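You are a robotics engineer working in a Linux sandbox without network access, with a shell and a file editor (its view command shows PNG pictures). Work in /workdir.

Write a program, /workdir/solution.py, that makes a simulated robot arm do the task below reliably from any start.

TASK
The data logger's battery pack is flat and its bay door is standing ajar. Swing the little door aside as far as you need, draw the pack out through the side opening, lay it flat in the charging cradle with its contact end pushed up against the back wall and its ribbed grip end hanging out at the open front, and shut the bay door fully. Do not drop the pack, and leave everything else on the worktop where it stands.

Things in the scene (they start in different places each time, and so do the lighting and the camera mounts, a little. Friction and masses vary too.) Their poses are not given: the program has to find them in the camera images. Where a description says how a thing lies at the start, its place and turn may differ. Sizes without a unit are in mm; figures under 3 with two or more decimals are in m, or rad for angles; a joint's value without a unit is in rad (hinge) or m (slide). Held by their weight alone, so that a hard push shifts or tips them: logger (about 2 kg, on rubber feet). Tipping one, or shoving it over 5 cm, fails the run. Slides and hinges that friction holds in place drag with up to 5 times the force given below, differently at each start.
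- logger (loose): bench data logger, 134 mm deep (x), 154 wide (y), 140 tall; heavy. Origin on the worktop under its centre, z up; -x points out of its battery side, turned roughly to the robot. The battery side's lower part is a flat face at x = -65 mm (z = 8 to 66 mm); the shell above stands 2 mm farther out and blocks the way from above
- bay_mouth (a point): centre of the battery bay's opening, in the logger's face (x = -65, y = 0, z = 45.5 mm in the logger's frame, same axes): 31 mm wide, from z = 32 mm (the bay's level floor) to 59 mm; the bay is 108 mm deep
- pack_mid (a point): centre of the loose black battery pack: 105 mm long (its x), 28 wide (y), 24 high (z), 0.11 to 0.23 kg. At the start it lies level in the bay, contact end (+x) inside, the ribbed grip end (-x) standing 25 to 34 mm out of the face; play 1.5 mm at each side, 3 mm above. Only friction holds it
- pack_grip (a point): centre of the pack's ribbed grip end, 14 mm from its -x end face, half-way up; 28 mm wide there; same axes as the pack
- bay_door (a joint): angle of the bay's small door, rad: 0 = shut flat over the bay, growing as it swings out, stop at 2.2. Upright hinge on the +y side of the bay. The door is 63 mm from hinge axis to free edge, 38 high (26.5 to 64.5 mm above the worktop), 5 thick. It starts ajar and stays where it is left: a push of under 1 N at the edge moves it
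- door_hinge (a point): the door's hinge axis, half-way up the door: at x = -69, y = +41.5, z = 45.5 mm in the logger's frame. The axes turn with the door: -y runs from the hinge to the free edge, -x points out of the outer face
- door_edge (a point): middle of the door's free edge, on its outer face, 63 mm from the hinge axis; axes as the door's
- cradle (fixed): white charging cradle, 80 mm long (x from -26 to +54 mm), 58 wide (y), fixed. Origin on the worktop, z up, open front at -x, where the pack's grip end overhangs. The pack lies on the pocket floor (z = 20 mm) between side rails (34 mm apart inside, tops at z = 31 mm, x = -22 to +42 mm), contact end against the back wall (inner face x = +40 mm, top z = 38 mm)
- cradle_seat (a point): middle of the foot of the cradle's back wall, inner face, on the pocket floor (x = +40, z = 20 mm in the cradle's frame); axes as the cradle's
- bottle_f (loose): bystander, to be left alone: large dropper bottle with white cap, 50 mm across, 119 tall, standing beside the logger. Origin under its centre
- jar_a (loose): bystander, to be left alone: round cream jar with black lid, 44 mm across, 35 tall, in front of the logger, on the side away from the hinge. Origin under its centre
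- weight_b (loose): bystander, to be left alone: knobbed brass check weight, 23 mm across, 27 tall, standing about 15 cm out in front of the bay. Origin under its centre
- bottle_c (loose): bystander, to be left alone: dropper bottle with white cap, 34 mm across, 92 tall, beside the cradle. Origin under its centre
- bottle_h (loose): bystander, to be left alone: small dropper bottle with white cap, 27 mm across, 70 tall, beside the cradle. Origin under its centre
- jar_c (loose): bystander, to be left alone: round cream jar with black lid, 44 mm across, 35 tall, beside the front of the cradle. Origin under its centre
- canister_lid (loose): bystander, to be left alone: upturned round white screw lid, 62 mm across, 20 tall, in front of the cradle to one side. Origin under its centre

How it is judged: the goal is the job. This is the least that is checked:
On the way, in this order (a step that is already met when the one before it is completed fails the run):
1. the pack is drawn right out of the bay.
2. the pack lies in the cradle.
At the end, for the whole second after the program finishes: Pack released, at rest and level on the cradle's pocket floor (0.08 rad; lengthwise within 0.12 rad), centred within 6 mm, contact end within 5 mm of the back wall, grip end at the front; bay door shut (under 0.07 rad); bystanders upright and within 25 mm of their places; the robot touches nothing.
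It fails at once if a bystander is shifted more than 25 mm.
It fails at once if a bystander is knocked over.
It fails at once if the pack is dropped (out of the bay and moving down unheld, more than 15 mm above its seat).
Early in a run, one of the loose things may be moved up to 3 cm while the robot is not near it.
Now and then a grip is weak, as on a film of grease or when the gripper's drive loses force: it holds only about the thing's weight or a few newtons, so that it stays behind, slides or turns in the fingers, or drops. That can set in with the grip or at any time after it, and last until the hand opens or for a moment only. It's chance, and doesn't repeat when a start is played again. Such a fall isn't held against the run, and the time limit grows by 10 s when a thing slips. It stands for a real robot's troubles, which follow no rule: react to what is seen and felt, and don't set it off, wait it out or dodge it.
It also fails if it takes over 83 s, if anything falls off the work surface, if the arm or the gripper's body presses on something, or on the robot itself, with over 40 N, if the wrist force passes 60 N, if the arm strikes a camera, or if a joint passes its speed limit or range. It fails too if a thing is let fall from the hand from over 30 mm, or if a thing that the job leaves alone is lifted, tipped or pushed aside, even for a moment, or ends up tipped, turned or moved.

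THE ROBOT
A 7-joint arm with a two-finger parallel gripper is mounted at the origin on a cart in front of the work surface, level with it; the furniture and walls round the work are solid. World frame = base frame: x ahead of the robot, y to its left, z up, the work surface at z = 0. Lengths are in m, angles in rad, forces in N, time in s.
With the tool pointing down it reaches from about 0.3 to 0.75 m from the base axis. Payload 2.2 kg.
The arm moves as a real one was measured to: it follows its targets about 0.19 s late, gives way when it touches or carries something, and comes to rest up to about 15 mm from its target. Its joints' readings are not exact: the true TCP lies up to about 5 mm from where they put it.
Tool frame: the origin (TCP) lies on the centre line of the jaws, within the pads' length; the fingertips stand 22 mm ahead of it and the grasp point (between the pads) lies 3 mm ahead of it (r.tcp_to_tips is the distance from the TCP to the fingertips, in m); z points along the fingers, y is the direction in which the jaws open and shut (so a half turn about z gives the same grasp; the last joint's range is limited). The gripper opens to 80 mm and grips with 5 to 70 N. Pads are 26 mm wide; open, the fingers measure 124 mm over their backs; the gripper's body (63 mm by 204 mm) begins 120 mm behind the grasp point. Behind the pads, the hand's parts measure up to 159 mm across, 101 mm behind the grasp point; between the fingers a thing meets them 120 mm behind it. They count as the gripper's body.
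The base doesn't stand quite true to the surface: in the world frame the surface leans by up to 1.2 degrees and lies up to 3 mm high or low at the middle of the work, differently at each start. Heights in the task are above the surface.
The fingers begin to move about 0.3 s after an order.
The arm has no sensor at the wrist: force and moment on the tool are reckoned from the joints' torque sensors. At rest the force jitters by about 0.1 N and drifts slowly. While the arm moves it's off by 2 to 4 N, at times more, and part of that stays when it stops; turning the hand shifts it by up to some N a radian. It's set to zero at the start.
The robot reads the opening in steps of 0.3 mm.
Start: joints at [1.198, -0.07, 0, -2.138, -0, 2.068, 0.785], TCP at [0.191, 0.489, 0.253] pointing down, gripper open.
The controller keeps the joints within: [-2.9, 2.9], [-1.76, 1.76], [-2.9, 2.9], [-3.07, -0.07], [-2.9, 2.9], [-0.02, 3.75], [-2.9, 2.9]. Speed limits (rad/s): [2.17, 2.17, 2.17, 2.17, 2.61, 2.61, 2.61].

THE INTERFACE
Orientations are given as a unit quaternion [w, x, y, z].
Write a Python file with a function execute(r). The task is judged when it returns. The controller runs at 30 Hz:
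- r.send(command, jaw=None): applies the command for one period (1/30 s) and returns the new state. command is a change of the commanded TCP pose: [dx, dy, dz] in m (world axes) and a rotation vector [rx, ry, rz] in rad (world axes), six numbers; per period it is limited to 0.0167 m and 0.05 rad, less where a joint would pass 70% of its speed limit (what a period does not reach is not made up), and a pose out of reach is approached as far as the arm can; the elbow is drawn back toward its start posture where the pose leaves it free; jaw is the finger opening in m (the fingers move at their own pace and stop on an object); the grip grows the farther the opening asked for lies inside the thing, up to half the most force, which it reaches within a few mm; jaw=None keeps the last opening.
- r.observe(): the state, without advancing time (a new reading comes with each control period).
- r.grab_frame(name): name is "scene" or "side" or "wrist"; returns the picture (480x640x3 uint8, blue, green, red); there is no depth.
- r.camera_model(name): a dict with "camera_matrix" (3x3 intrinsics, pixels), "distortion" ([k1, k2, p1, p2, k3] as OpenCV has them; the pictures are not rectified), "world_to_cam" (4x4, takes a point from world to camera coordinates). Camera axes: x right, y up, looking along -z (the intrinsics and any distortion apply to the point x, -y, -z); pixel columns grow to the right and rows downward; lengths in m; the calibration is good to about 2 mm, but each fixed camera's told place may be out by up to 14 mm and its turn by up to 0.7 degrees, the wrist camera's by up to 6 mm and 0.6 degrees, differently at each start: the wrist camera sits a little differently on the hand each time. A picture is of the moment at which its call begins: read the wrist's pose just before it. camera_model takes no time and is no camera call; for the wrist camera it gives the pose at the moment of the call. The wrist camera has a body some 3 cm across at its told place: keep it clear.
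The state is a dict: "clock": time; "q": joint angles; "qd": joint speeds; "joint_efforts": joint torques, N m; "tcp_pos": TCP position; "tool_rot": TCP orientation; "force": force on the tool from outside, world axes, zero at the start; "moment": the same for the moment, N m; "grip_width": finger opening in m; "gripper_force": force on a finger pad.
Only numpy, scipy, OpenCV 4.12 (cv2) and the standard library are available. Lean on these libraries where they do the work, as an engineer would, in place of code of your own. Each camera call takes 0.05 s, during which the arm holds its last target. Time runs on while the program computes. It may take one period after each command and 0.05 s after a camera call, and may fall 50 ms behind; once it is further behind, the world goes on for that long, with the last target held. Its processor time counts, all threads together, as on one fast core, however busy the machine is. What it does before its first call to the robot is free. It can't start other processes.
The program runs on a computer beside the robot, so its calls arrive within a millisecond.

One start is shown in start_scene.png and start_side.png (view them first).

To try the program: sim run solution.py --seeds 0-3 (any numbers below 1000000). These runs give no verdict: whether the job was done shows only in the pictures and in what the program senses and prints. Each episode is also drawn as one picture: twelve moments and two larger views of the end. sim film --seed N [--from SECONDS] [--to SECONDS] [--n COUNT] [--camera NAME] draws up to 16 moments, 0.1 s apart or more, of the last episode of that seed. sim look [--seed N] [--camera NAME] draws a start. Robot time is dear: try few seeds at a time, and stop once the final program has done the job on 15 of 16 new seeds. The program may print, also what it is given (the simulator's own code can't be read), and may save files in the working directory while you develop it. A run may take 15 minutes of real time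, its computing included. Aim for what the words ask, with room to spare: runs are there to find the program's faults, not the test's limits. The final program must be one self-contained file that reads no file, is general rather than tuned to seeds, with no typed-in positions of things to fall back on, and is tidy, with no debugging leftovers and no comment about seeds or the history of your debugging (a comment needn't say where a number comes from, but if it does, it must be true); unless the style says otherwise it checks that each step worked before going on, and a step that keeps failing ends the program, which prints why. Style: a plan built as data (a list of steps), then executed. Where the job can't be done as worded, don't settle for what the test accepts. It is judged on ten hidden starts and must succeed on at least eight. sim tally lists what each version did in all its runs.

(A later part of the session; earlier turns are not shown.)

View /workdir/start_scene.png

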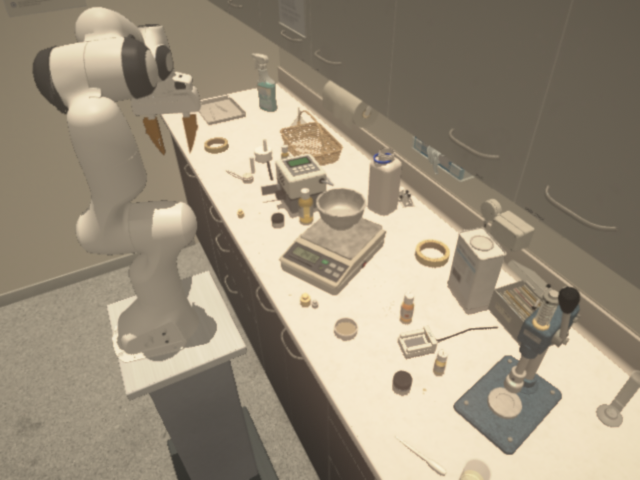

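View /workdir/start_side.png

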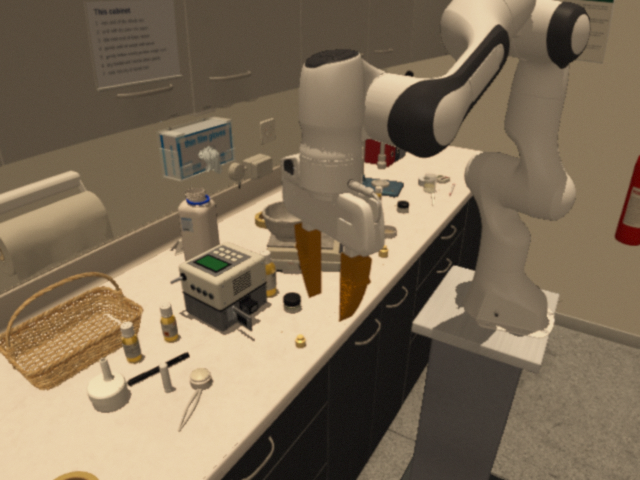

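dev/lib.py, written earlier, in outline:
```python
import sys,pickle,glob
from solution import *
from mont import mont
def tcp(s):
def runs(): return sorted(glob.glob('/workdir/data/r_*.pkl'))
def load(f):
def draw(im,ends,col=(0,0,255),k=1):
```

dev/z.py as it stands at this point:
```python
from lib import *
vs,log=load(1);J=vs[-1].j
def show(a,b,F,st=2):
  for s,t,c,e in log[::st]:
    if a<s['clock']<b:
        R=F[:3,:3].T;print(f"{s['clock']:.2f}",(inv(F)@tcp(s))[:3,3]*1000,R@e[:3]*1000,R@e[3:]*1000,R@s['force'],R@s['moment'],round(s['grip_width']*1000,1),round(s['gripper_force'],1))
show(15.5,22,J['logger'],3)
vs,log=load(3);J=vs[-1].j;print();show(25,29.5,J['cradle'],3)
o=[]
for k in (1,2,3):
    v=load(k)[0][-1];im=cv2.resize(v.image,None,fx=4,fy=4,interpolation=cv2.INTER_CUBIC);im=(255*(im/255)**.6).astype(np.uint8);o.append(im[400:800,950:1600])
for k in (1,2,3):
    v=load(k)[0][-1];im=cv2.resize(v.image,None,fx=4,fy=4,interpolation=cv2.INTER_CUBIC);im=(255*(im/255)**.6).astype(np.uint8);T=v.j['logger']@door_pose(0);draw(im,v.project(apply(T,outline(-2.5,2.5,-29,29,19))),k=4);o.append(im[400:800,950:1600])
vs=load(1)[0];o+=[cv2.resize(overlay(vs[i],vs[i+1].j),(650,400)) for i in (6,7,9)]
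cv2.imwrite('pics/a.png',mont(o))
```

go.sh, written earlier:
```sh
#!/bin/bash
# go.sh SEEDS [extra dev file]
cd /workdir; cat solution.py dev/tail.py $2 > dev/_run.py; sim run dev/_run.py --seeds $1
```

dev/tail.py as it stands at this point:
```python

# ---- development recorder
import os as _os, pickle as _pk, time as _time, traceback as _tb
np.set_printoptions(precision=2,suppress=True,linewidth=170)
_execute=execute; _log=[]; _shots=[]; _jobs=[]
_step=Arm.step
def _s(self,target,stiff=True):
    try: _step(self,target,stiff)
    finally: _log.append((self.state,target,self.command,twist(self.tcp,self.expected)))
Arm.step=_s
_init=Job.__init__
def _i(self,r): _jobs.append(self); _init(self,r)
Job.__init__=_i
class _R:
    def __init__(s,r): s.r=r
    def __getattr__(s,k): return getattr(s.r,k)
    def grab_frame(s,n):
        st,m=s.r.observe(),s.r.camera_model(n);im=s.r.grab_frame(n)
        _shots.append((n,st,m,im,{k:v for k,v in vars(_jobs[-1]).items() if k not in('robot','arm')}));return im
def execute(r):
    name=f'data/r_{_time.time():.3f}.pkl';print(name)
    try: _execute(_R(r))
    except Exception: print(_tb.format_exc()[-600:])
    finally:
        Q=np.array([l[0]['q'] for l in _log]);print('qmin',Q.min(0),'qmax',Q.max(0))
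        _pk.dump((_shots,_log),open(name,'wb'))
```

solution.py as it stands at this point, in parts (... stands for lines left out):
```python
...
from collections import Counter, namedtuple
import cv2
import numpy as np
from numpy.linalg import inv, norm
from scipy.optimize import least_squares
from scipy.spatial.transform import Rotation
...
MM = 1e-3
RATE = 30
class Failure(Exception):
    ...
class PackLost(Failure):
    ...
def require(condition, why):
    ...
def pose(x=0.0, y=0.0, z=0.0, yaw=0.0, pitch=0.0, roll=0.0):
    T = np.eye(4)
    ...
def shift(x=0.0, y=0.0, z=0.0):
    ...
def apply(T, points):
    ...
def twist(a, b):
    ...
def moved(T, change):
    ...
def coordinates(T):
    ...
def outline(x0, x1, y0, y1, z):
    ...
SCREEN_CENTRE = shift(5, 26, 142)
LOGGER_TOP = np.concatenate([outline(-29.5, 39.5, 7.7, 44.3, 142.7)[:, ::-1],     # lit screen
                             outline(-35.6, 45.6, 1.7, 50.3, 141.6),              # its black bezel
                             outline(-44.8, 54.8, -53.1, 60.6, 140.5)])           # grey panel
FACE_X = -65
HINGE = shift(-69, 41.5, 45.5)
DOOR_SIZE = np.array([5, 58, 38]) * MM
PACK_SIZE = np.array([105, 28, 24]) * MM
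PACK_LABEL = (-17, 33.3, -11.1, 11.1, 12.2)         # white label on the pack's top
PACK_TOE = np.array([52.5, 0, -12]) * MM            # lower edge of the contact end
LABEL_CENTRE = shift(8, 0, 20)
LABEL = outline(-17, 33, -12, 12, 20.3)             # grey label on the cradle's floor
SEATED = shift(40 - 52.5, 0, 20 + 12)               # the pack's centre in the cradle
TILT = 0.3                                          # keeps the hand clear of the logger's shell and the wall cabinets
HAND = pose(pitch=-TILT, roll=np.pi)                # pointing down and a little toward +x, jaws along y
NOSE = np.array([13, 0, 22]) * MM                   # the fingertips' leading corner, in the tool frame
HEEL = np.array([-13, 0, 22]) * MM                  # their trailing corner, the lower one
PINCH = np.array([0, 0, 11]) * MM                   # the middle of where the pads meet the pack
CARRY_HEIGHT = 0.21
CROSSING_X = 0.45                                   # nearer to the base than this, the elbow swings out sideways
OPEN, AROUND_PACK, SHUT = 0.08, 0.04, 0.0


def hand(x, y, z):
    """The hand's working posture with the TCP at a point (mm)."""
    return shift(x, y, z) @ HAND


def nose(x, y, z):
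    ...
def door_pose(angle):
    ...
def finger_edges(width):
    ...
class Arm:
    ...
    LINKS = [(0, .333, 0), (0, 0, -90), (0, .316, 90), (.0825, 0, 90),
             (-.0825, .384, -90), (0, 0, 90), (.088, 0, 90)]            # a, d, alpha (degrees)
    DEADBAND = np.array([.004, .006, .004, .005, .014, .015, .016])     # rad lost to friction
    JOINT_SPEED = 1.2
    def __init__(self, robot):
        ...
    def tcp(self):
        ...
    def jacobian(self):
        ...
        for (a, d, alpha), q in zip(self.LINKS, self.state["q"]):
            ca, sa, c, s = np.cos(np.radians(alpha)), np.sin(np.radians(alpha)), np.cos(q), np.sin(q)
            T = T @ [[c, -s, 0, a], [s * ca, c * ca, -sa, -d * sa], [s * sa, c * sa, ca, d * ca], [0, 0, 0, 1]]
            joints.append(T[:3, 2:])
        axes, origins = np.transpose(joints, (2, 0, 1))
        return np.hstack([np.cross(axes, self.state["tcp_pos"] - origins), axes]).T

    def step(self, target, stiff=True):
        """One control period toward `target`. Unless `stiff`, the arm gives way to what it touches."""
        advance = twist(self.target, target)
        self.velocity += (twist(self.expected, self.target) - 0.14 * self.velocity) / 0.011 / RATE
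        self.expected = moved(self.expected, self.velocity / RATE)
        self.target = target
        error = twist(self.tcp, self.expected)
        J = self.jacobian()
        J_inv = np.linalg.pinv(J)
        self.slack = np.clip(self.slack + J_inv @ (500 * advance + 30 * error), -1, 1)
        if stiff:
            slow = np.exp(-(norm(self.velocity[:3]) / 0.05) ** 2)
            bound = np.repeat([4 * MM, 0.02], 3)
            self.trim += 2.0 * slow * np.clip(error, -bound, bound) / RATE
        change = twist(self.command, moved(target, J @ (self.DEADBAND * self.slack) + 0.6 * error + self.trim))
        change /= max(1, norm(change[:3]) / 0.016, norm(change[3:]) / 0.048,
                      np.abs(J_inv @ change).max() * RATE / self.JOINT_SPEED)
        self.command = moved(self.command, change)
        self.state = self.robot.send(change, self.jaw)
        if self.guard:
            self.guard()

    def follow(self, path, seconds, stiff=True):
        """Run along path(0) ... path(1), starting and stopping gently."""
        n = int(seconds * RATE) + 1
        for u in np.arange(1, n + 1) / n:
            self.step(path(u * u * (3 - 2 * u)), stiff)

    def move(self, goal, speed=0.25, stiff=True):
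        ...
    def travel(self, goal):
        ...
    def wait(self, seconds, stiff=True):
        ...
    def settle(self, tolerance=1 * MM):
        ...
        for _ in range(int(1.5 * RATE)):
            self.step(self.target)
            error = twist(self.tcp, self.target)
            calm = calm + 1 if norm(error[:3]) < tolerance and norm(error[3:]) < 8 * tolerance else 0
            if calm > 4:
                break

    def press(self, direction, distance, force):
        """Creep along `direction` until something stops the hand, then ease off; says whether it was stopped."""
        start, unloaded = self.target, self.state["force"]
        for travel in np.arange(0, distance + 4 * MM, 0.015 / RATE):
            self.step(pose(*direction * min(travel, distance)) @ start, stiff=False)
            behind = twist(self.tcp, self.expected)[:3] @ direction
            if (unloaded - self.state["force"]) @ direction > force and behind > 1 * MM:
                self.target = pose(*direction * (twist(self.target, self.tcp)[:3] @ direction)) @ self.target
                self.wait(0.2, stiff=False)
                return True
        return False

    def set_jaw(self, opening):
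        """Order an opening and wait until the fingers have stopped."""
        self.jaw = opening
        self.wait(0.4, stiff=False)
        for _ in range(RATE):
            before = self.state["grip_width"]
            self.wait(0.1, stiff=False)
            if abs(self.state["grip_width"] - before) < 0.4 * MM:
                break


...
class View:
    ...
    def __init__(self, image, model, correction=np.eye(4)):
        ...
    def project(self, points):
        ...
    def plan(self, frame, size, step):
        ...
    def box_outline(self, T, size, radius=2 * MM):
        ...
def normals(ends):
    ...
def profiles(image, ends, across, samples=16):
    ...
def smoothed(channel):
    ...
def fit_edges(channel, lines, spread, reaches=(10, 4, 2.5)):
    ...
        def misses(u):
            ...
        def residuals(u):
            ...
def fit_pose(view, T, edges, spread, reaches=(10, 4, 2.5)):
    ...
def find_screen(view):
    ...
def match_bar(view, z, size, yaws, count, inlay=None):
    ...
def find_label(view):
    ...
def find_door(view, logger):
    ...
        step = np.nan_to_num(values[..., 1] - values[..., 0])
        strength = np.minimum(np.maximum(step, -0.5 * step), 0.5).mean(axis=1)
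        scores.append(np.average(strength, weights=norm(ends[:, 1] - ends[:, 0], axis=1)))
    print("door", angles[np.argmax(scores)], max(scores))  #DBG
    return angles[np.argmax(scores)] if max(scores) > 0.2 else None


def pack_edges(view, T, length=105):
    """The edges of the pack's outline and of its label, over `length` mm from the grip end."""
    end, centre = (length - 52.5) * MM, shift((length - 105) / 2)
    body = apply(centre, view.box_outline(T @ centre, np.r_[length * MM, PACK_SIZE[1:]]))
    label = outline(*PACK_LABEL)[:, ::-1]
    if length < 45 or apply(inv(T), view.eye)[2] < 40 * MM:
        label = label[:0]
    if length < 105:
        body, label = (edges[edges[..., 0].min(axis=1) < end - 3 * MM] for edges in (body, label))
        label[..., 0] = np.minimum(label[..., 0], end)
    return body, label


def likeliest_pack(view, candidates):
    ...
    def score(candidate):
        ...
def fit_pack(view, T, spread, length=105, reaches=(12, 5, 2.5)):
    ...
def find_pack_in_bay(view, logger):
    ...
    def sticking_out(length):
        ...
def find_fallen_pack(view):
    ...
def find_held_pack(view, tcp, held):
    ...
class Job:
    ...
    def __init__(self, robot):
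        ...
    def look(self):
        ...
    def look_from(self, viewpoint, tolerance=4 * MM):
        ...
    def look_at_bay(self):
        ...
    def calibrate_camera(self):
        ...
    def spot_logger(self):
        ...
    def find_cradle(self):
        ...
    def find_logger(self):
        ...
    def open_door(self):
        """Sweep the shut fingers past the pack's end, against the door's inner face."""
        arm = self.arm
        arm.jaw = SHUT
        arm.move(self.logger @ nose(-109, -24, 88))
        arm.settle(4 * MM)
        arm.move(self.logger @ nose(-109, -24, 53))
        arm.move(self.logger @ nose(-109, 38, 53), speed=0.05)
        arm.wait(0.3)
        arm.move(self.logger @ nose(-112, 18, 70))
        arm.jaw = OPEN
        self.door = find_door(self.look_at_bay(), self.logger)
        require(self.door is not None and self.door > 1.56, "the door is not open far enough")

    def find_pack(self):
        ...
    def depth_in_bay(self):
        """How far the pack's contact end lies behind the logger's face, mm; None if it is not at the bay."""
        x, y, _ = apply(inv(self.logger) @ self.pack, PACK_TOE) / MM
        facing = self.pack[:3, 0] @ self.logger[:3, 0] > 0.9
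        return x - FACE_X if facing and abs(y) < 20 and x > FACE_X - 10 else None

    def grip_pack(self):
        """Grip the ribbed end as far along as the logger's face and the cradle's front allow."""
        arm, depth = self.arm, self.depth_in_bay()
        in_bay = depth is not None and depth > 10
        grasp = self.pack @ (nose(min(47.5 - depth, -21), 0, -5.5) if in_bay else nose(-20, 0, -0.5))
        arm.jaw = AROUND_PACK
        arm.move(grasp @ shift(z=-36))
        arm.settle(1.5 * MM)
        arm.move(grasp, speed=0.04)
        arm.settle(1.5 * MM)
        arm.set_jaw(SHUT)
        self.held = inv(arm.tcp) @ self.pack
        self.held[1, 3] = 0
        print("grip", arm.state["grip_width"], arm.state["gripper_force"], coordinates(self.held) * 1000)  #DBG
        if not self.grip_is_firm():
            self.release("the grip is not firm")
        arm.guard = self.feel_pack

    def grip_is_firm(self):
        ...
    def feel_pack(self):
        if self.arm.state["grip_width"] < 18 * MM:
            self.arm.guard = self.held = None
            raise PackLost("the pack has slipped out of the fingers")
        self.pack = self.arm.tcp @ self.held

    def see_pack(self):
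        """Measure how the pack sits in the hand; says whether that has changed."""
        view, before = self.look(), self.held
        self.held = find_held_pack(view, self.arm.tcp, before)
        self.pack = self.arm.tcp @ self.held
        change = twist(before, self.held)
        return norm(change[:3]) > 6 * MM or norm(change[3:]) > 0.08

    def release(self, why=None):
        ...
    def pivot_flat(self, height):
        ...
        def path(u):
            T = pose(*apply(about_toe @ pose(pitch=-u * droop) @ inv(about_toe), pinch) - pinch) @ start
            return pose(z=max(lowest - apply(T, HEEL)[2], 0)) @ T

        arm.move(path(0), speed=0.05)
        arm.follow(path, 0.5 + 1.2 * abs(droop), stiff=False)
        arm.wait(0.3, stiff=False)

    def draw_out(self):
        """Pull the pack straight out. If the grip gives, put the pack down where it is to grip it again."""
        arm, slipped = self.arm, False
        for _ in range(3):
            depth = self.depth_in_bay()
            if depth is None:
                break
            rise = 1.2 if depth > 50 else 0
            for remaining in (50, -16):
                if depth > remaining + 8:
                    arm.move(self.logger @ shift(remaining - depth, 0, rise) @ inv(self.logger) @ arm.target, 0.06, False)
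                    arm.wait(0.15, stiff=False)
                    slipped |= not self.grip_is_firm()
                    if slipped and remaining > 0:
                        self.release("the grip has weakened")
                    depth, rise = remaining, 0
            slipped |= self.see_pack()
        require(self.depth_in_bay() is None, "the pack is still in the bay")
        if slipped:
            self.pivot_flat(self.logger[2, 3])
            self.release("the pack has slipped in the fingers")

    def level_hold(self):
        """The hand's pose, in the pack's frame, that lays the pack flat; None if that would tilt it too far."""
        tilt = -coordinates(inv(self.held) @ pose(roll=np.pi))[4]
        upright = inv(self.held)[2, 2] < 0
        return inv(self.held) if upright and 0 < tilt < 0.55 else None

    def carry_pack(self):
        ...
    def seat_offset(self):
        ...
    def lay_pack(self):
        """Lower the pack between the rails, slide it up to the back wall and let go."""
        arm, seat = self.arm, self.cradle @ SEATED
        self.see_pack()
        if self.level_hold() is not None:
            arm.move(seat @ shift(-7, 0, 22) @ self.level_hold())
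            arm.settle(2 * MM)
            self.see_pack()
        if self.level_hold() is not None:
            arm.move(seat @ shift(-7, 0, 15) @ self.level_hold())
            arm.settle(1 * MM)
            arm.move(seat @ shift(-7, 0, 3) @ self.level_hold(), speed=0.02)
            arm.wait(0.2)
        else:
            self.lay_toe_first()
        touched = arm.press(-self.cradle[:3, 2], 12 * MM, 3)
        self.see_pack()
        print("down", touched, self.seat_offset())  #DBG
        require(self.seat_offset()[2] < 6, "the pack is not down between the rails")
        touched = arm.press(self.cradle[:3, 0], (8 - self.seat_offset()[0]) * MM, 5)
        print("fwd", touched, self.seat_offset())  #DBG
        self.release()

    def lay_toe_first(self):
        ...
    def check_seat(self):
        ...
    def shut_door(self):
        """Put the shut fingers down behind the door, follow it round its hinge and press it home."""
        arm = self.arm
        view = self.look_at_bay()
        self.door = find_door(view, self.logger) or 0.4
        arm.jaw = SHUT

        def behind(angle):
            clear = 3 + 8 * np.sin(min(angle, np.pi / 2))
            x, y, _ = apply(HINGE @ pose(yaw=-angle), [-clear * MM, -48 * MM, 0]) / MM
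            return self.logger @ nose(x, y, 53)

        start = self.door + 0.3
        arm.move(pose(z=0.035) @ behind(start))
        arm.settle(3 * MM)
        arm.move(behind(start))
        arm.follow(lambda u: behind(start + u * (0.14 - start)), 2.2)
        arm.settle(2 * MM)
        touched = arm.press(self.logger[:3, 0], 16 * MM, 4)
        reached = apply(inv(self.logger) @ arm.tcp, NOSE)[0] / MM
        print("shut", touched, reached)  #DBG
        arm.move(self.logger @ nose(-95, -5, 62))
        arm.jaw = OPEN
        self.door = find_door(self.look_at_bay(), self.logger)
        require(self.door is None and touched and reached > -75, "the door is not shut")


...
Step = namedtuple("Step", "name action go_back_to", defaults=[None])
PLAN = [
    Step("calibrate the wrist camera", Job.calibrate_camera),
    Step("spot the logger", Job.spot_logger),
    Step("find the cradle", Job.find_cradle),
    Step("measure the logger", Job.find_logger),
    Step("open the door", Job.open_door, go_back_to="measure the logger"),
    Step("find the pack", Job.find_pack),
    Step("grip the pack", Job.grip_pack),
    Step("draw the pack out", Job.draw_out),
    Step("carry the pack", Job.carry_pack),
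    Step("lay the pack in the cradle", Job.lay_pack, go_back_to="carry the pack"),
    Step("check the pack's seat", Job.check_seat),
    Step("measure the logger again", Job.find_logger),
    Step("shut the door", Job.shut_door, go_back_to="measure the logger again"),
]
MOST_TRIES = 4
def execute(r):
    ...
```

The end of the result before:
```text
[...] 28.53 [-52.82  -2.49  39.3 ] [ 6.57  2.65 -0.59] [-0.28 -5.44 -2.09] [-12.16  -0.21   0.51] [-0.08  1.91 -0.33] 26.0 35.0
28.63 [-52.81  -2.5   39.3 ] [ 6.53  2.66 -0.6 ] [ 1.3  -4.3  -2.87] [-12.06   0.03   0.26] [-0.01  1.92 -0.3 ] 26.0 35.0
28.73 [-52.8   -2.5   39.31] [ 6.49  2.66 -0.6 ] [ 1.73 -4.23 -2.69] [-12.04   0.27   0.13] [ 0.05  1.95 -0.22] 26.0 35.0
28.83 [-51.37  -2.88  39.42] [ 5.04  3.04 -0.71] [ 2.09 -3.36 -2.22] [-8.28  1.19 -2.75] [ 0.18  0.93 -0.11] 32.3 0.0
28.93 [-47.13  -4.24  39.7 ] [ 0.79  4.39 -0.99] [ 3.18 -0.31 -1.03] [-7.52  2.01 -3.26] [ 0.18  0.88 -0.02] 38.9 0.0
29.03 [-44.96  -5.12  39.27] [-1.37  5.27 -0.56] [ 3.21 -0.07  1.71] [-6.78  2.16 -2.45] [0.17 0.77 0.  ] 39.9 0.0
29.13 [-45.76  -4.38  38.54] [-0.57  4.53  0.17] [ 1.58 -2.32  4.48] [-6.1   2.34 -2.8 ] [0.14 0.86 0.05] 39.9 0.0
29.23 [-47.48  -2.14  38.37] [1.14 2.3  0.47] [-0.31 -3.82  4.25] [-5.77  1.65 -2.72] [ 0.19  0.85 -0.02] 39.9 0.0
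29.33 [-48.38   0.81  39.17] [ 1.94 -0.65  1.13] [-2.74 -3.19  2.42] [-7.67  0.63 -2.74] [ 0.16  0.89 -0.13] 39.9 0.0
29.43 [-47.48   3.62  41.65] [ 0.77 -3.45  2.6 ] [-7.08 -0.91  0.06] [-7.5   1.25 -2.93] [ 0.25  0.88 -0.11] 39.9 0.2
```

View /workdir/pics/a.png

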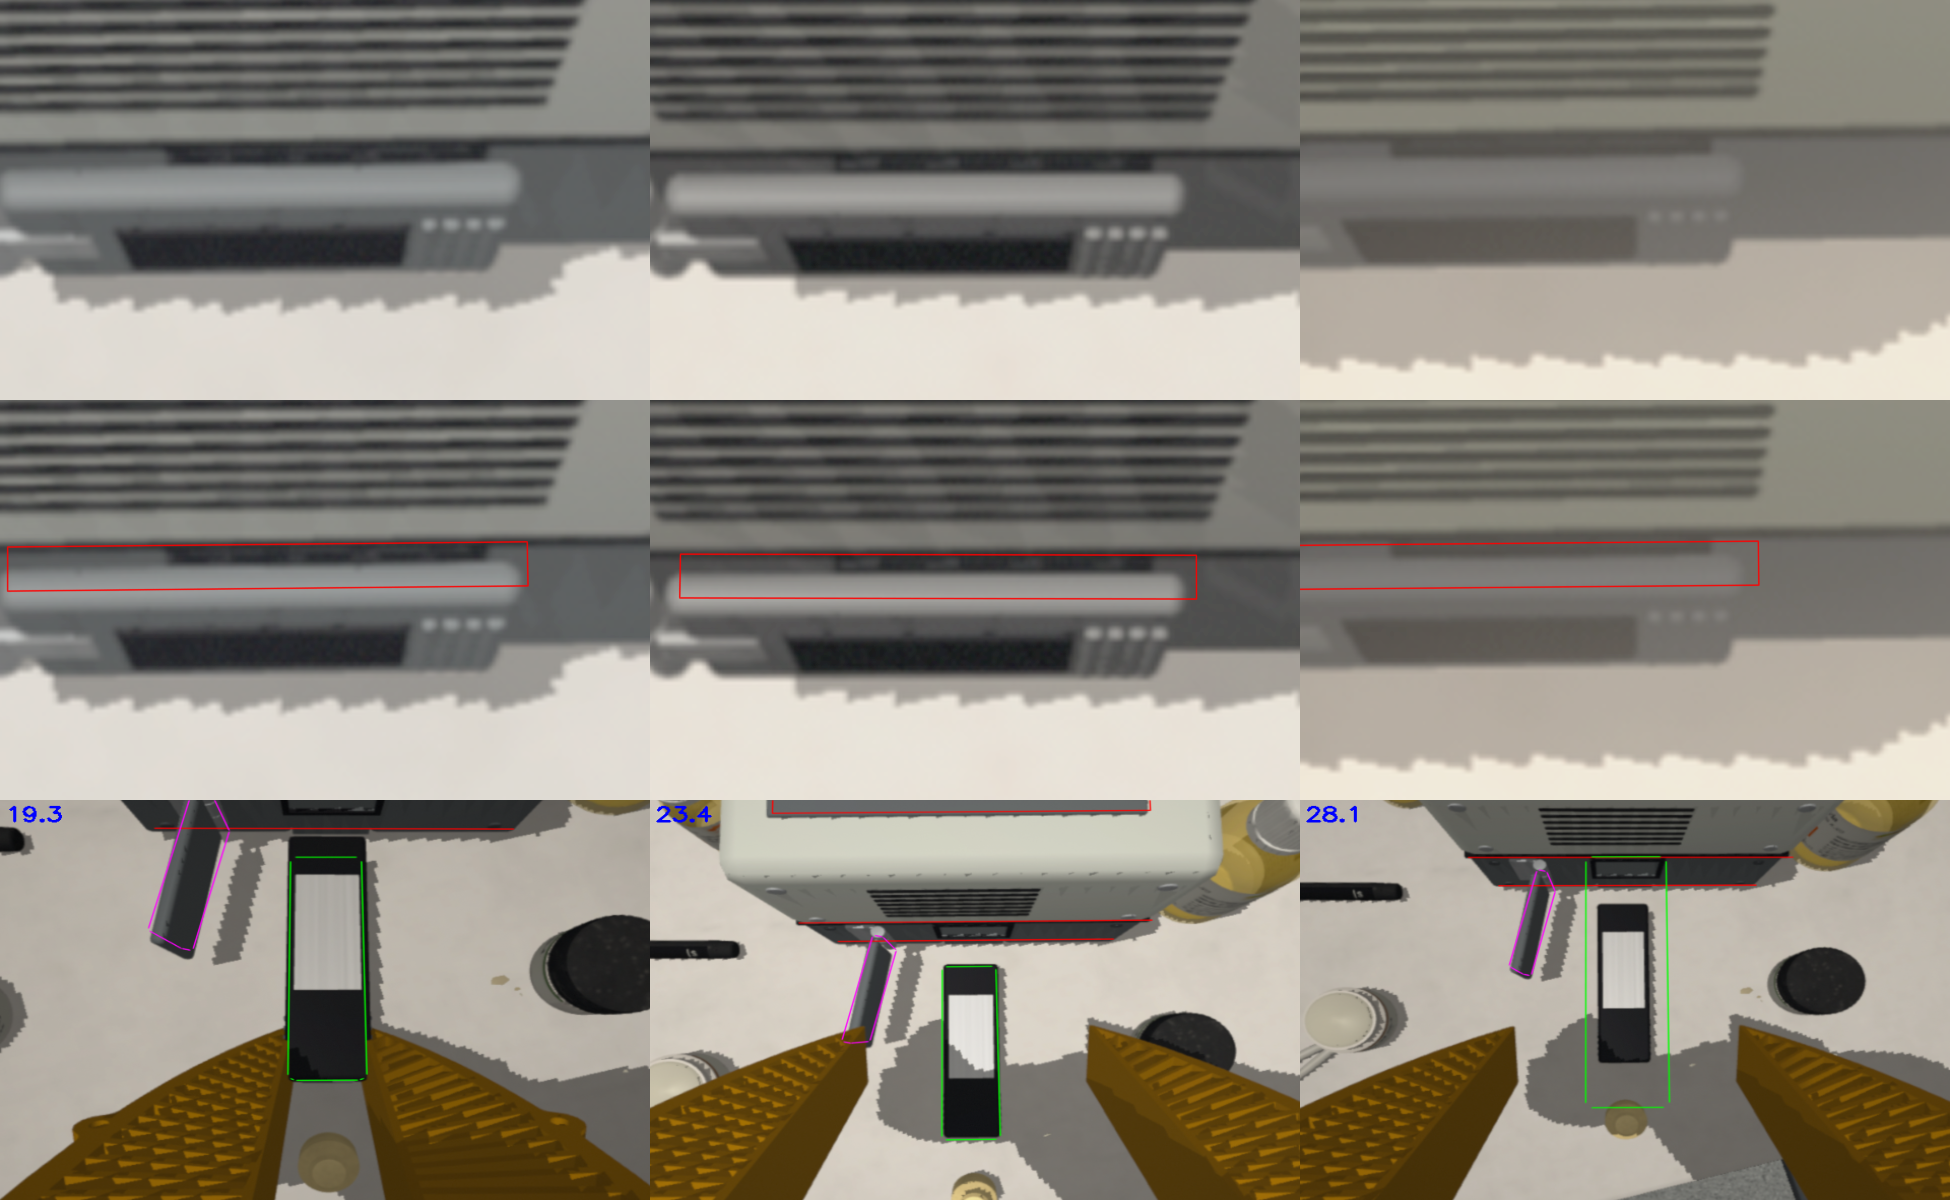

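```bash
cd /workdir; python3 - <<'E'
s=open('solution.py').read()
def between(a,b,new):
    global s
    i=s.index(a);j=s.index(b,i) if b else len(s);s=s[:i]+new+s[j:]
def rep(a,b,n=1):
    global s
    assert s.count(a)>=1,a
    s=s.replace(a,b)
rep('''    def step(self, target, stiff=True):
        """One control period toward `target`. Unless `stiff`, the arm gives way to what it touches."""''','''    def step(self, target, free=()):
        """One control period toward `target`; along the `free` directions the arm gives way to what it touches."""''')
between('        if stiff:\n','        change = twist(self.command','''        bound = np.repeat([4 * MM, 0.02], 3)
        drift = np.clip(error, -bound, bound) * np.exp(-(norm(self.velocity[:3]) / 0.07) ** 2)
        for direction in free:
            drift[:3] -= direction * (drift[:3] @ direction)
        self.trim += 2.0 * drift / RATE
''')
rep('stiff=True','free=()');rep(', stiff)',', free)')
between('    def press(','    def set_jaw','''    def press(self, direction, distance, force, free=()):
        """Creep along `direction` until something stops the hand, then ease off; says whether it was stopped."""
        start, unloaded, free, stopped = self.target, self.state["force"], [direction, *free], False
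        for travel in np.arange(0, distance + 4 * MM, 0.015 / RATE):
            self.step(pose(*direction * min(travel, distance)) @ start, free)
            behind = twist(self.tcp, self.expected)[:3] @ direction
            stopped = (unloaded - self.state["force"]) @ direction > force and behind > 1 * MM
            if stopped:
                break
        self.target = pose(*direction * (twist(self.target, self.tcp)[:3] @ direction)) @ self.target
        self.wait(0.2, free)
        return stopped

''')
rep('stiff=False','ANY_WAY')
rep("OPEN, AROUND_PACK, SHUT = 0.08, 0.04, 0.0\n","OPEN, AROUND_PACK, SHUT = 0.08, 0.042, 0.0\nANY_WAY = np.eye(3)\n")
rep("nose(min(47.5 - depth, -21), 0, -5.5)","nose(min(48.5 - depth, -21), 0, -7.5)")
rep("nose(-20, 0, -0.5)","nose(-19, 0, -1.5)")
between('    def draw_out','    def level_hold','''    def draw_out(self):
        """Pull the pack straight out. If the grip gives, put the pack down where it is to grip it again."""
        arm, slipped = self.arm, False
        for _ in range(3):
            depth = self.depth_in_bay()
            if depth is None:
                break
            goal = self.logger @ shift(-depth - 14, 0, 1.5 if depth > 50 else 0) @ inv(self.logger) @ arm.target
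            arm.move(goal, speed=0.04, free=[self.logger[:3, 0]])
            arm.wait(0.2)
            slipped |= self.see_pack() or not self.grip_is_firm()
        require(self.depth_in_bay() is None, "the pack is still in the bay")
        if slipped:
            self.pivot_flat(self.logger[2, 3])
            self.release("the pack has slipped in the fingers")

''')
rep("x > FACE_X - 10","x > FACE_X - 8")
rep('''        self.pack = self.arm.tcp @ self.held

    def see_pack''','''        self.pack = self.arm.tcp @ self.held
        if not self.grip_is_firm() and (self.depth_in_bay() or 0) > 45:
            self.release("the grip has weakened")

    def see_pack''')
rep("(8 - self.seat_offset()[0]) * MM, 5)","(12 - self.seat_offset()[0]) * MM, 4, free=[self.cradle[:3, 2]])")
rep('''def pack_edges(''','''def door_is_flat(view, logger):
    """Whether the door's top and bottom edges run along the logger's face; None if they are not clear."""
    edges = np.array([[[2, -8, 19], [2, -56, 19]], [[-2.5, -8, -19], [-2.5, -60, -19]]]) * MM
    T, support = fit_pose(view, logger @ HINGE, edges, (2, 0.1, 2, 80, 1, 1), (8, 4, 2.5))
    print("flat", coordinates(inv(logger @ HINGE) @ T) * 1000, support)  #DBG
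    return abs(coordinates(inv(logger) @ T)[3]) < 0.045 if support.min() > 0.5 else None


def pack_edges(''')
between("        self.door = find_door(self.look_at_bay(), self.logger)\n        require(self.door is None and","\n\n# ---",'''        flat = door_is_flat(self.look_at_bay(), self.logger)
        require(touched and reached > -76 if flat is None else flat, "the door is not shut")
''')
open('solution.py','w').write(s)
E
sed -i 's/def _s(self,target,stiff=True)/def _s(self,target,free=())/; s/_step(self,target,stiff)/_step(self,target,free)/' dev/tail.py
cat > dev/z.py <<'E'
from lib import *
for k in (1,2,3):
    vs=load(k)[0]
    for v in vs[-2:]: print(door_is_flat(v,v.j['logger']))
    for a in (.06,.12,.25): print(a,door_is_flat(v,v.j['logger']@HINGE@pose(yaw=a)@inv(HINGE)))
E
python3 dev/z.py
```

```text
flat [-0.55 -0.   -0.48 17.44 -0.06  0.  ] [0.31 0.69]
None
flat [-1.13 -0.   -3.48  2.32 -0.57  0.03] [1. 1.]
True
flat [ -3.94  -0.    -0.89 110.93   0.01  -0.01] [0.44 0.25]
0.06 None
flat [   4.13   -0.      0.67 -117.45   -0.06    0.01] [1. 0.]
0.12 None
flat [  0.43  -0.    -0.22 -14.74  -0.05   0.  ] [0.38 0.12]
0.25 None
flat [-0.89 -0.   -1.03 45.69 -0.14  0.  ] [0.31 0.38]
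None
flat [-1.13 -0.   -2.9   4.35 -0.48  0.02] [1. 1.]
True
flat [ -3.55  -0.    -0.73 104.01   0.02  -0.  ] [0.38 0.25]
0.06 None
flat [   3.9    -0.      0.67 -114.05   -0.05    0.01] [1. 0.]
0.12 None
flat [  0.89  -0.     0.35 -17.23   0.02  -0.  ] [0.5  0.12]
0.25 None
flat [  2.11  -0.     0.2  -62.07  -0.05   0.  ] [0.62 0.  ]
None
flat [-0.63  0.   -1.75 -2.9  -0.28  0.01] [1. 1.]
True
flat [ -0.66   0.    -1.56 -63.13  -0.25   0.01] [1. 1.]
0.06 False
flat [  3.06  -0.     0.58 -66.85  -0.04   0.01] [0.56 0.12]
0.12 None
flat [  2.04  -0.     0.   -43.17  -0.09   0.01] [0.44 0.12]
0.25 None
```

```bash
cd /workdir; sed -i 's/if support.min() > 0.5 else None/if support.min() > 0.75 else None/; s/require(touched and reached > -76 if flat is None else flat, /require(reached > -77 and (touched if flat is None else flat), /' solution.py; dev/go.sh 3-8 | grep -v -E "calibrate|spot the|drawn"
```

```text
seed 3: ran (55.74 s, 0.06 s of it while the program computed)
  peaks (forces smoothed over 0.04 s; joint_speed as a share of its limit): {'wrist_N': 6.59, 'joint_speed': 0.41}
  printed:
    data/r_1799215226.009.pkl
      0.0 s  find the cradle
      7.3 s  failed: no cradle in sight
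      7.3 s  find the cradle
    cradle [ 491.15  396.39   11.11 -173.55   -0.03    0.02]
     10.2 s  measure the logger
    logger [ 569.1  -251.4    -3.25   57.07  -18.39   -2.21] 0.9791666666666666
     13.3 s  open the door
    door 1.7600000000000011 0.3447242201505225
     18.7 s  find the pack
    stub [-44.43   1.08  45.56  -1.27   0.03   0.02] 29 0.7730263157894737
     18.9 s  grip the pack
    grip 0.026025 34.9411428719759 [   37.       0.      21.07    -0.26  -301.03 -3141.3 ]
     23.4 s  draw the pack out
    held [-1.87  0.32  0.66  8.68 -4.86 -2.24] 0.9360759493670886
     25.8 s  carry the pack
    held [-0.03 -0.09  0.05 -0.82  8.34 -1.24] 0.9360759493670886
    cradle [-1.86  0.03 -5.46  3.86 -0.02  0.01] [0.81 1.   1.   0.88]
     31.9 s  lay the pack in the cradle
    held [ 0.01 -0.07 -0.05  0.67 -2.98 -1.22] 0.9360759493670886
    held [-0.   -0.01  0.06 -1.38  2.14 -1.99] 0.9360759493670886
    held [  0.06  -0.14   0.26  -3.2  -18.16   2.45] 0.9200949367088607
    down False [ -6.18   0.8   -4.21  -0.03 -17.65   3.65]
    fwd True [  0.27  -1.6   -3.43  -2.96 -12.84  -0.79]
     39.5 s  check the pack's seat
    seated [  0.94   2.07  -4.1    2.77 -29.19   2.71] 1.0
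     40.9 s  measure the logger again
    logger [ 568.87 -251.47   -3.12   56.01  -18.76   -3.3 ] 0.9947916666666666
     45.3 s  shut the door
    door 1.660000000000001 0.3224095901087397
    shut True -71.3129499236868
    flat [ 0.02 -0.   -4.19  5.87 -0.72  0.02] [1. 1.]
    The pack is in the cradle and the door is shut.
    qmin [-0.75 -0.8  -0.87 -2.78 -0.69  2.07 -0.64] qmax [ 1.2   0.38  1.11 -2.14  0.85  2.96  2.33]
seed 4: ran (58.5 s, 0.08 s of it while the program computed)
  peaks (forces smoothed over 0.04 s; joint_speed as a share of its limit): {'wrist_N': 8.47, 'joint_speed': 0.39}
  printed:
    data/r_1799215225.996.pkl
      0.0 s  find the cradle
    cradle [ 540.77 -319.02    4.86 -170.82    0.01   -0.  ]
      3.7 s  measure the logger
    logger [ 606.1   334.62   -0.37 -211.41    8.21   -1.29] 0.9114583333333334
      7.0 s  open the door
    door 1.7600000000000011 0.37090933870065673
     12.5 s  find the pack
    stub [-40.8    0.37  45.33   0.56   0.04  -0.14] 25 0.7830188679245284
     12.8 s  grip the pack
    grip 0.026025 34.99062046408653 [   41.38     0.      22.1     -4.56  -299.73 -3141.24]
     16.2 s  draw the pack out
    held [ -2.75  -0.33   0.74 -10.46  -9.64   0.31] 0.9200949367088607
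     18.7 s  carry the pack
    held [-0.04  0.08 -0.03 -0.64  5.28  0.54] 0.9200949367088607
    cradle [-0.37  2.37  0.74  8.52  0.04 -0.05] [1. 1. 1. 1.]
     25.3 s  lay the pack in the cradle
    held [-0.19  0.04  0.55 -0.38  7.73  0.43] 0.9200949367088607
    held [-0.02 -0.02  0.09 -0.55  0.02  0.21] 0.9200949367088607
    held [ -0.02   0.08   1.8    3.87 -52.96   1.48] 0.9200949367088607
    down True [ -4.82  -2.06   9.79   3.68 -60.42  -4.44]
     29.7 s  failed: the pack is not down between the rails
     29.7 s  carry the pack
    held [ 0.09 -0.03 -2.4  -1.84 46.73  0.22] 0.9200949367088607
    cradle [ 0.8   0.57 -0.7  -6.    0.1   0.04] [1. 1. 1. 1.]
     33.7 s  lay the pack in the cradle
    held [-0.03  0.04  0.08  1.31  0.7   1.31] 0.9200949367088607
    held [-0.05 -0.05  0.12 -0.99  0.96  0.2 ] 0.8401898734177216
    held [-0.06  0.08  0.79  2.39 -1.52 -0.72] 0.9200949367088607
    down True [-6.22 -0.42  0.63  1.83 -6.79 -3.7 ]
    fwd True [ 1.5  -0.09  0.43  4.84  0.04 -1.35]
     40.6 s  check the pack's seat
    seated [ 0.82 -0.95  1.44  3.47 28.91 -3.92] 0.8569620253164557
     42.5 s  measure the logger again
    logger [ 605.76  334.03   -0.46 -212.28    7.7    -3.5 ] 1.0
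     47.0 s  shut the door
    door 1.7800000000000011 0.3459684985876723
    shut True -72.25910802159754
    flat [-0.12 -0.   -3.68 -1.16 -0.63  0.03] [1. 1.]
    The pack is in the cradle and the door is shut.
    qmin [-0.73 -0.53 -0.9  -2.71 -0.57  2.07 -0.14] qmax [ 1.2   0.48  0.81 -1.94  0.58  2.96  2.18]
seed 5: ran (49.35 s, 0.05 s of it while the program computed)
  peaks (forces smoothed over 0.04 s; joint_speed as a share of its limit): {'wrist_N': 5.82, 'joint_speed': 0.4}
  printed:
    data/r_1799215226.012.pkl
      0.0 s  find the cradle
    cradle [ 559.84  356.15   11.5  -232.99   -0.08    0.02]
      2.6 s  measure the logger
    logger [ 540.79 -342.51   -8.34 -105.66   -3.91    2.74] 1.0
      5.9 s  open the door
    door 1.9400000000000013 0.3406000093169597
     11.8 s  find the pack
    stub [-35.82   2.04  45.39   1.21   0.1    0.03] 21 0.6741071428571428
     12.1 s  grip the pack
    grip 0.025678 34.999403804540634 [  45.96    0.     23.45    4.04 -300.37 3140.42]
     16.0 s  draw the pack out
    held [-3.24  0.12  2.03  5.52  4.   -0.65] 0.9360759493670886
     18.6 s  carry the pack
    held [ 0.03 -0.1  -0.09 -1.85  1.52 -0.56] 0.9360759493670886
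    cradle [-2.84 -1.31 -2.33  3.05  0.07  0.04] [1. 1. 1. 1.]
     25.4 s  lay the pack in the cradle
    held [-0.02  0.01  0.03 -0.07  0.37  0.18] 0.9360759493670886
    held [ 0.   -0.04 -0.02  1.01 -0.05 -0.36] 0.9360759493670886
    held [ 0.   -0.02  0.01  0.07 -0.51 -0.56] 0.9520569620253163
    down True [-6.7   0.1  -2.17  0.6  -2.52  1.41]
    fwd True [ 0.04 -2.48 -2.52 -0.64  4.82 -2.88]
     33.0 s  check the pack's seat
    seated [ 1.21  0.41 -2.04  2.22  6.02 -6.18] 0.996551724137931
     34.1 s  measure the logger again
    logger [ 540.57 -342.95   -8.18 -105.18   -3.47   -1.12] 1.0
     38.5 s  shut the door
    door 1.9400000000000013 0.29827509012633324
    shut True -71.77352126747604
    flat [ 0.36  0.   -4.83  0.21 -0.81  0.03] [1. 1.]
    The pack is in the cradle and the door is shut.
    qmin [-0.93 -0.55 -0.89 -2.74 -0.62  2.07 -0.54] qmax [ 1.2   0.42  1.06 -2.09  0.75  2.95  2.22]
seed 6: ran (78.83 s, 0.05 s of it while the program computed)
  peaks (forces smoothed over 0.04 s; joint_speed as a share of its limit): {'wrist_N': 7.34, 'joint_speed': 0.42}
  printed:
    data/r_1799215226.074.pkl
      0.0 s  find the cradle
    cradle [ 608.39 -320.95   -5.36  -86.07    0.15    0.06]
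      4.0 s  measure the logger
    logger [545.41 386.97   2.2  -53.47   3.47   5.74] 1.0
      7.6 s  open the door
    door 1.9200000000000013 0.3509483738409433
     13.0 s  find the pack
    stub [-48.04   1.39  44.79  -0.15   0.29   0.03] 31 0.9856991525423728
     13.3 s  grip the pack
    grip 0.026025 35.147577681345865 [   34.38     0.      20.28     0.35  -302.04 -3141.11]
     17.1 s  draw the pack out
    held [ -0.27  -0.75   2.54 -14.62 -27.34  -0.95] 0.8884810126582278
     19.4 s  carry the pack
    held [-0.27  0.14 -1.04 -2.91 28.71  2.38] 0.8881329113924049
    cradle [-0.07  0.92  7.2   6.86  0.04  0.  ] [1.   1.   1.   0.88]
     26.9 s  lay the pack in the cradle
    held [-0.02  0.03  0.05  0.29 -1.71  1.29] 0.904113924050633
    held [-0.03  0.02  0.05 -1.04  0.46  0.95] 0.7602848101265822
    held [  0.02   0.17   1.     8.59 -32.48  -0.25] 0.9200949367088607
    down True [ -5.7   -1.99   9.6    7.61 -40.87  -5.91]
     32.0 s  failed: the pack is not down between the rails
     32.0 s  carry the pack
    held [-0.03  0.05 -0.42  0.32 29.61  1.69] 0.904113924050633
    cradle [ 0.69  0.35 -0.34 -4.76  0.05  0.03] [1. 1. 1. 1.]
     36.0 s  lay the pack in the cradle
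    held [-0.02  0.03 -0.01 -0.15  1.06  1.22] 0.904113924050633
    held [-0.02 -0.02 -0.    0.86  1.86  0.05] 0.904113924050633
    held [  0.02  -0.05   0.23  -0.86 -25.89  -0.64] 0.904113924050633
    down True [ -4.95  -2.4   10.22  -3.7  -35.57  -5.36]
     40.9 s  failed: the pack is not down between the rails
     40.9 s  carry the pack
    held [ 0.    0.07 -0.21 -0.17 22.78  1.68] 0.904113924050633
    cradle [ 0.19  0.16 -0.26 -4.51 -0.    0.03] [1.   1.   1.   0.81]
     44.9 s  lay the pack in the cradle
    held [-0.01  0.01 -0.03  0.54  0.84  1.2 ] 0.904113924050633
    held [-0.02 -0.01  0.05  0.58  1.9   0.23] 0.904113924050633
    held [  0.02  -0.05   0.21  -0.68 -25.83  -1.78] 0.904113924050633
    down True [ -4.88  -2.45  10.51  -3.93 -35.95  -6.72]
     49.9 s  failed: the pack is not down between the rails
     49.9 s  carry the pack
    held [ 0.    0.05 -0.23 -0.31 23.38  1.07] 0.904113924050633
    cradle [-0.13 -0.14  0.31  8.08  0.09  0.08] [1.   1.   0.94 0.94]
     53.9 s  lay the pack in the cradle
    held [-0.02  0.01 -0.01  0.98  1.52  0.69] 0.904113924050633
    held [-0.01 -0.01 -0.    0.2   1.54 -0.37] 0.904113924050633
    held [ 0.02  0.04  0.11 -0.04 -6.6  -0.53] 0.904113924050633
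    down True [ -7.03  -0.58  -0.01  -2.93 -10.22  -1.53]
    fwd True [ 1.13  0.47 -0.28  1.1  -0.59  1.79]
     61.2 s  check the pack's seat
    seated [ 1.03 -0.65 -0.09  2.34 14.42  2.26] 0.9200949367088607
     63.1 s  measure the logger again
    logger [544.93 386.85   2.55 -55.25   3.59   5.25] 1.0
     67.7 s  shut the door
    door 1.9200000000000013 0.357566071542522
    shut True -73.8582229799414
    flat [-1.61 -0.   -3.18  8.04 -0.47  0.01] [1. 1.]
    The pack is in the cradle and the door is shut.
    qmin [-0.69 -0.53 -0.9  -2.72 -0.62  2.07 -0.2 ] qmax [ 1.2   0.45  0.82 -2.04  0.55  2.88  2.18]
seed 7: ran (49.13 s)
  peaks (forces smoothed over 0.04 s; joint_speed as a share of its limit): {'wrist_N': 7.01, 'joint_speed': 0.3}
  printed:
    data/r_1799215266.769.pkl
      0.0 s  find the cradle
    cradle [545.63 339.32  14.93 194.01  -0.05   0.01]
      2.6 s  measure the logger
    logger [ 561.81 -259.73   -3.39 -136.73  -10.31    4.21] 1.0
      5.4 s  open the door
    door 1.8000000000000012 0.3619674726591061
     11.1 s  find the pack
    stub [-43.08   1.5   44.52   2.3    0.22  -0.05] 27 0.9869318181818181
     11.3 s  grip the pack
    grip 0.026025 34.9685101211071 [   37.79     0.      21.6     -0.55  -302.21 -3140.44]
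     15.8 s  draw the pack out
    held [-0.39  0.32  2.22  7.66 -5.2  -1.9 ] 0.9200949367088607
     18.3 s  carry the pack
    held [-0.04 -0.05 -0.14  0.02  6.95 -1.55] 0.9200949367088607
    cradle [-1.07  1.   -2.82  1.26 -0.01  0.05] [1. 1. 1. 1.]
     24.5 s  lay the pack in the cradle
    held [ 0.01 -0.04 -0.03 -0.73 -0.24 -1.64] 0.9200949367088607
    held [-0.02 -0.02  0.08 -0.32  0.42 -0.85] 0.8881329113924049
    held [  0.05  -0.08   0.37  -4.15 -18.87   0.1 ] 0.9200949367088607
    down True [ -6.01   0.75  -3.55  -9.51 -23.32   5.1 ]
    fwd True [ -0.03  -0.8   -3.93  -5.27 -14.83   0.16]
     32.5 s  check the pack's seat
    seated [  0.82  -0.89  -3.54  -4.04 -24.15   0.35] 0.9520569620253163
     34.5 s  measure the logger again
    logger [ 561.22 -259.74   -3.42 -135.38   -8.29    5.37] 0.9947916666666666
     38.5 s  shut the door
    door 1.720000000000001 0.361841803961762
    shut True -71.06160924892386
    flat [ 0.4  -0.   -4.3   8.37 -0.75  0.03] [0.94 1.  ]
    The pack is in the cradle and the door is shut.
    qmin [-0.73 -0.55 -0.61 -2.76 -0.51  2.07 -0.4 ] qmax [ 1.2   0.33  0.71 -2.14  0.87  3.04  1.65]
seed 8: ran (52.37 s)
  peaks (forces smoothed over 0.04 s; joint_speed as a share of its limit): {'wrist_N': 5.76, 'joint_speed': 0.34}
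  printed:
    data/r_1799215272.069.pkl
      0.0 s  find the cradle
    cradle [ 569.03 -331.54    4.57  -54.97    0.01   -0.02]
      3.8 s  measure the logger
    logger [568.2  372.2   -1.4  171.35  -1.19   0.17] 1.0
      7.2 s  open the door
    door 1.700000000000001 0.29147869655141206
     12.6 s  find the pack
    stub [-41.84   2.67  45.38   2.26   0.04  -0.12] 25 0.7965801886792452
     12.9 s  grip the pack
    grip 0.026025 34.99505013227463 [   40.73     0.      21.8     -3.85  -300.11 -3141.17]
     17.4 s  draw the pack out
    held [-2.91 -0.19  0.23 -4.67 -0.83 -0.83] 0.8783227848101266
     19.9 s  carry the pack
    held [ 0.02  0.09 -0.04 -1.43 -0.22 -0.28] 0.9200949367088607
    cradle [-0.04  1.76 -1.53 -2.75  0.   -0.03] [1.   1.   0.88 0.94]
     26.9 s  lay the pack in the cradle
    held [-0.01  0.02  0.02 -0.05 -0.48 -0.53] 0.9200949367088607
    held [-0.02 -0.02  0.07  0.37  1.94 -0.33] 0.9200949367088607
    held [-0.05  0.1   0.85  0.55 -5.58  1.3 ] 0.904113924050633
    down True [ -6.21  -0.45  -1.66   0.5  -10.01  -2.06]
    fwd True [ 2.    1.02 -1.52 -0.82 -2.55  2.26]
     34.9 s  check the pack's seat
    seated [ 1.69 -0.44 -1.63 -0.82 11.58 -0.28] 0.8721518987341772
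     36.9 s  measure the logger again
    logger [568.78 371.9   -1.63 169.89  -3.    -3.95] 1.0
     41.4 s  shut the door
    door 1.700000000000001 0.28953371347210916
    shut True -73.43368441395312
    flat [-1.31 -0.   -2.71  3.7  -0.42  0.01] [1. 1.]
    The pack is in the cradle and the door is shut.
    qmin [-0.74 -0.52 -0.89 -2.73 -0.56  2.07 -0.27] qmax [ 1.2   0.39  0.74 -2.14  0.56  2.92  1.9 ]
6 run
```

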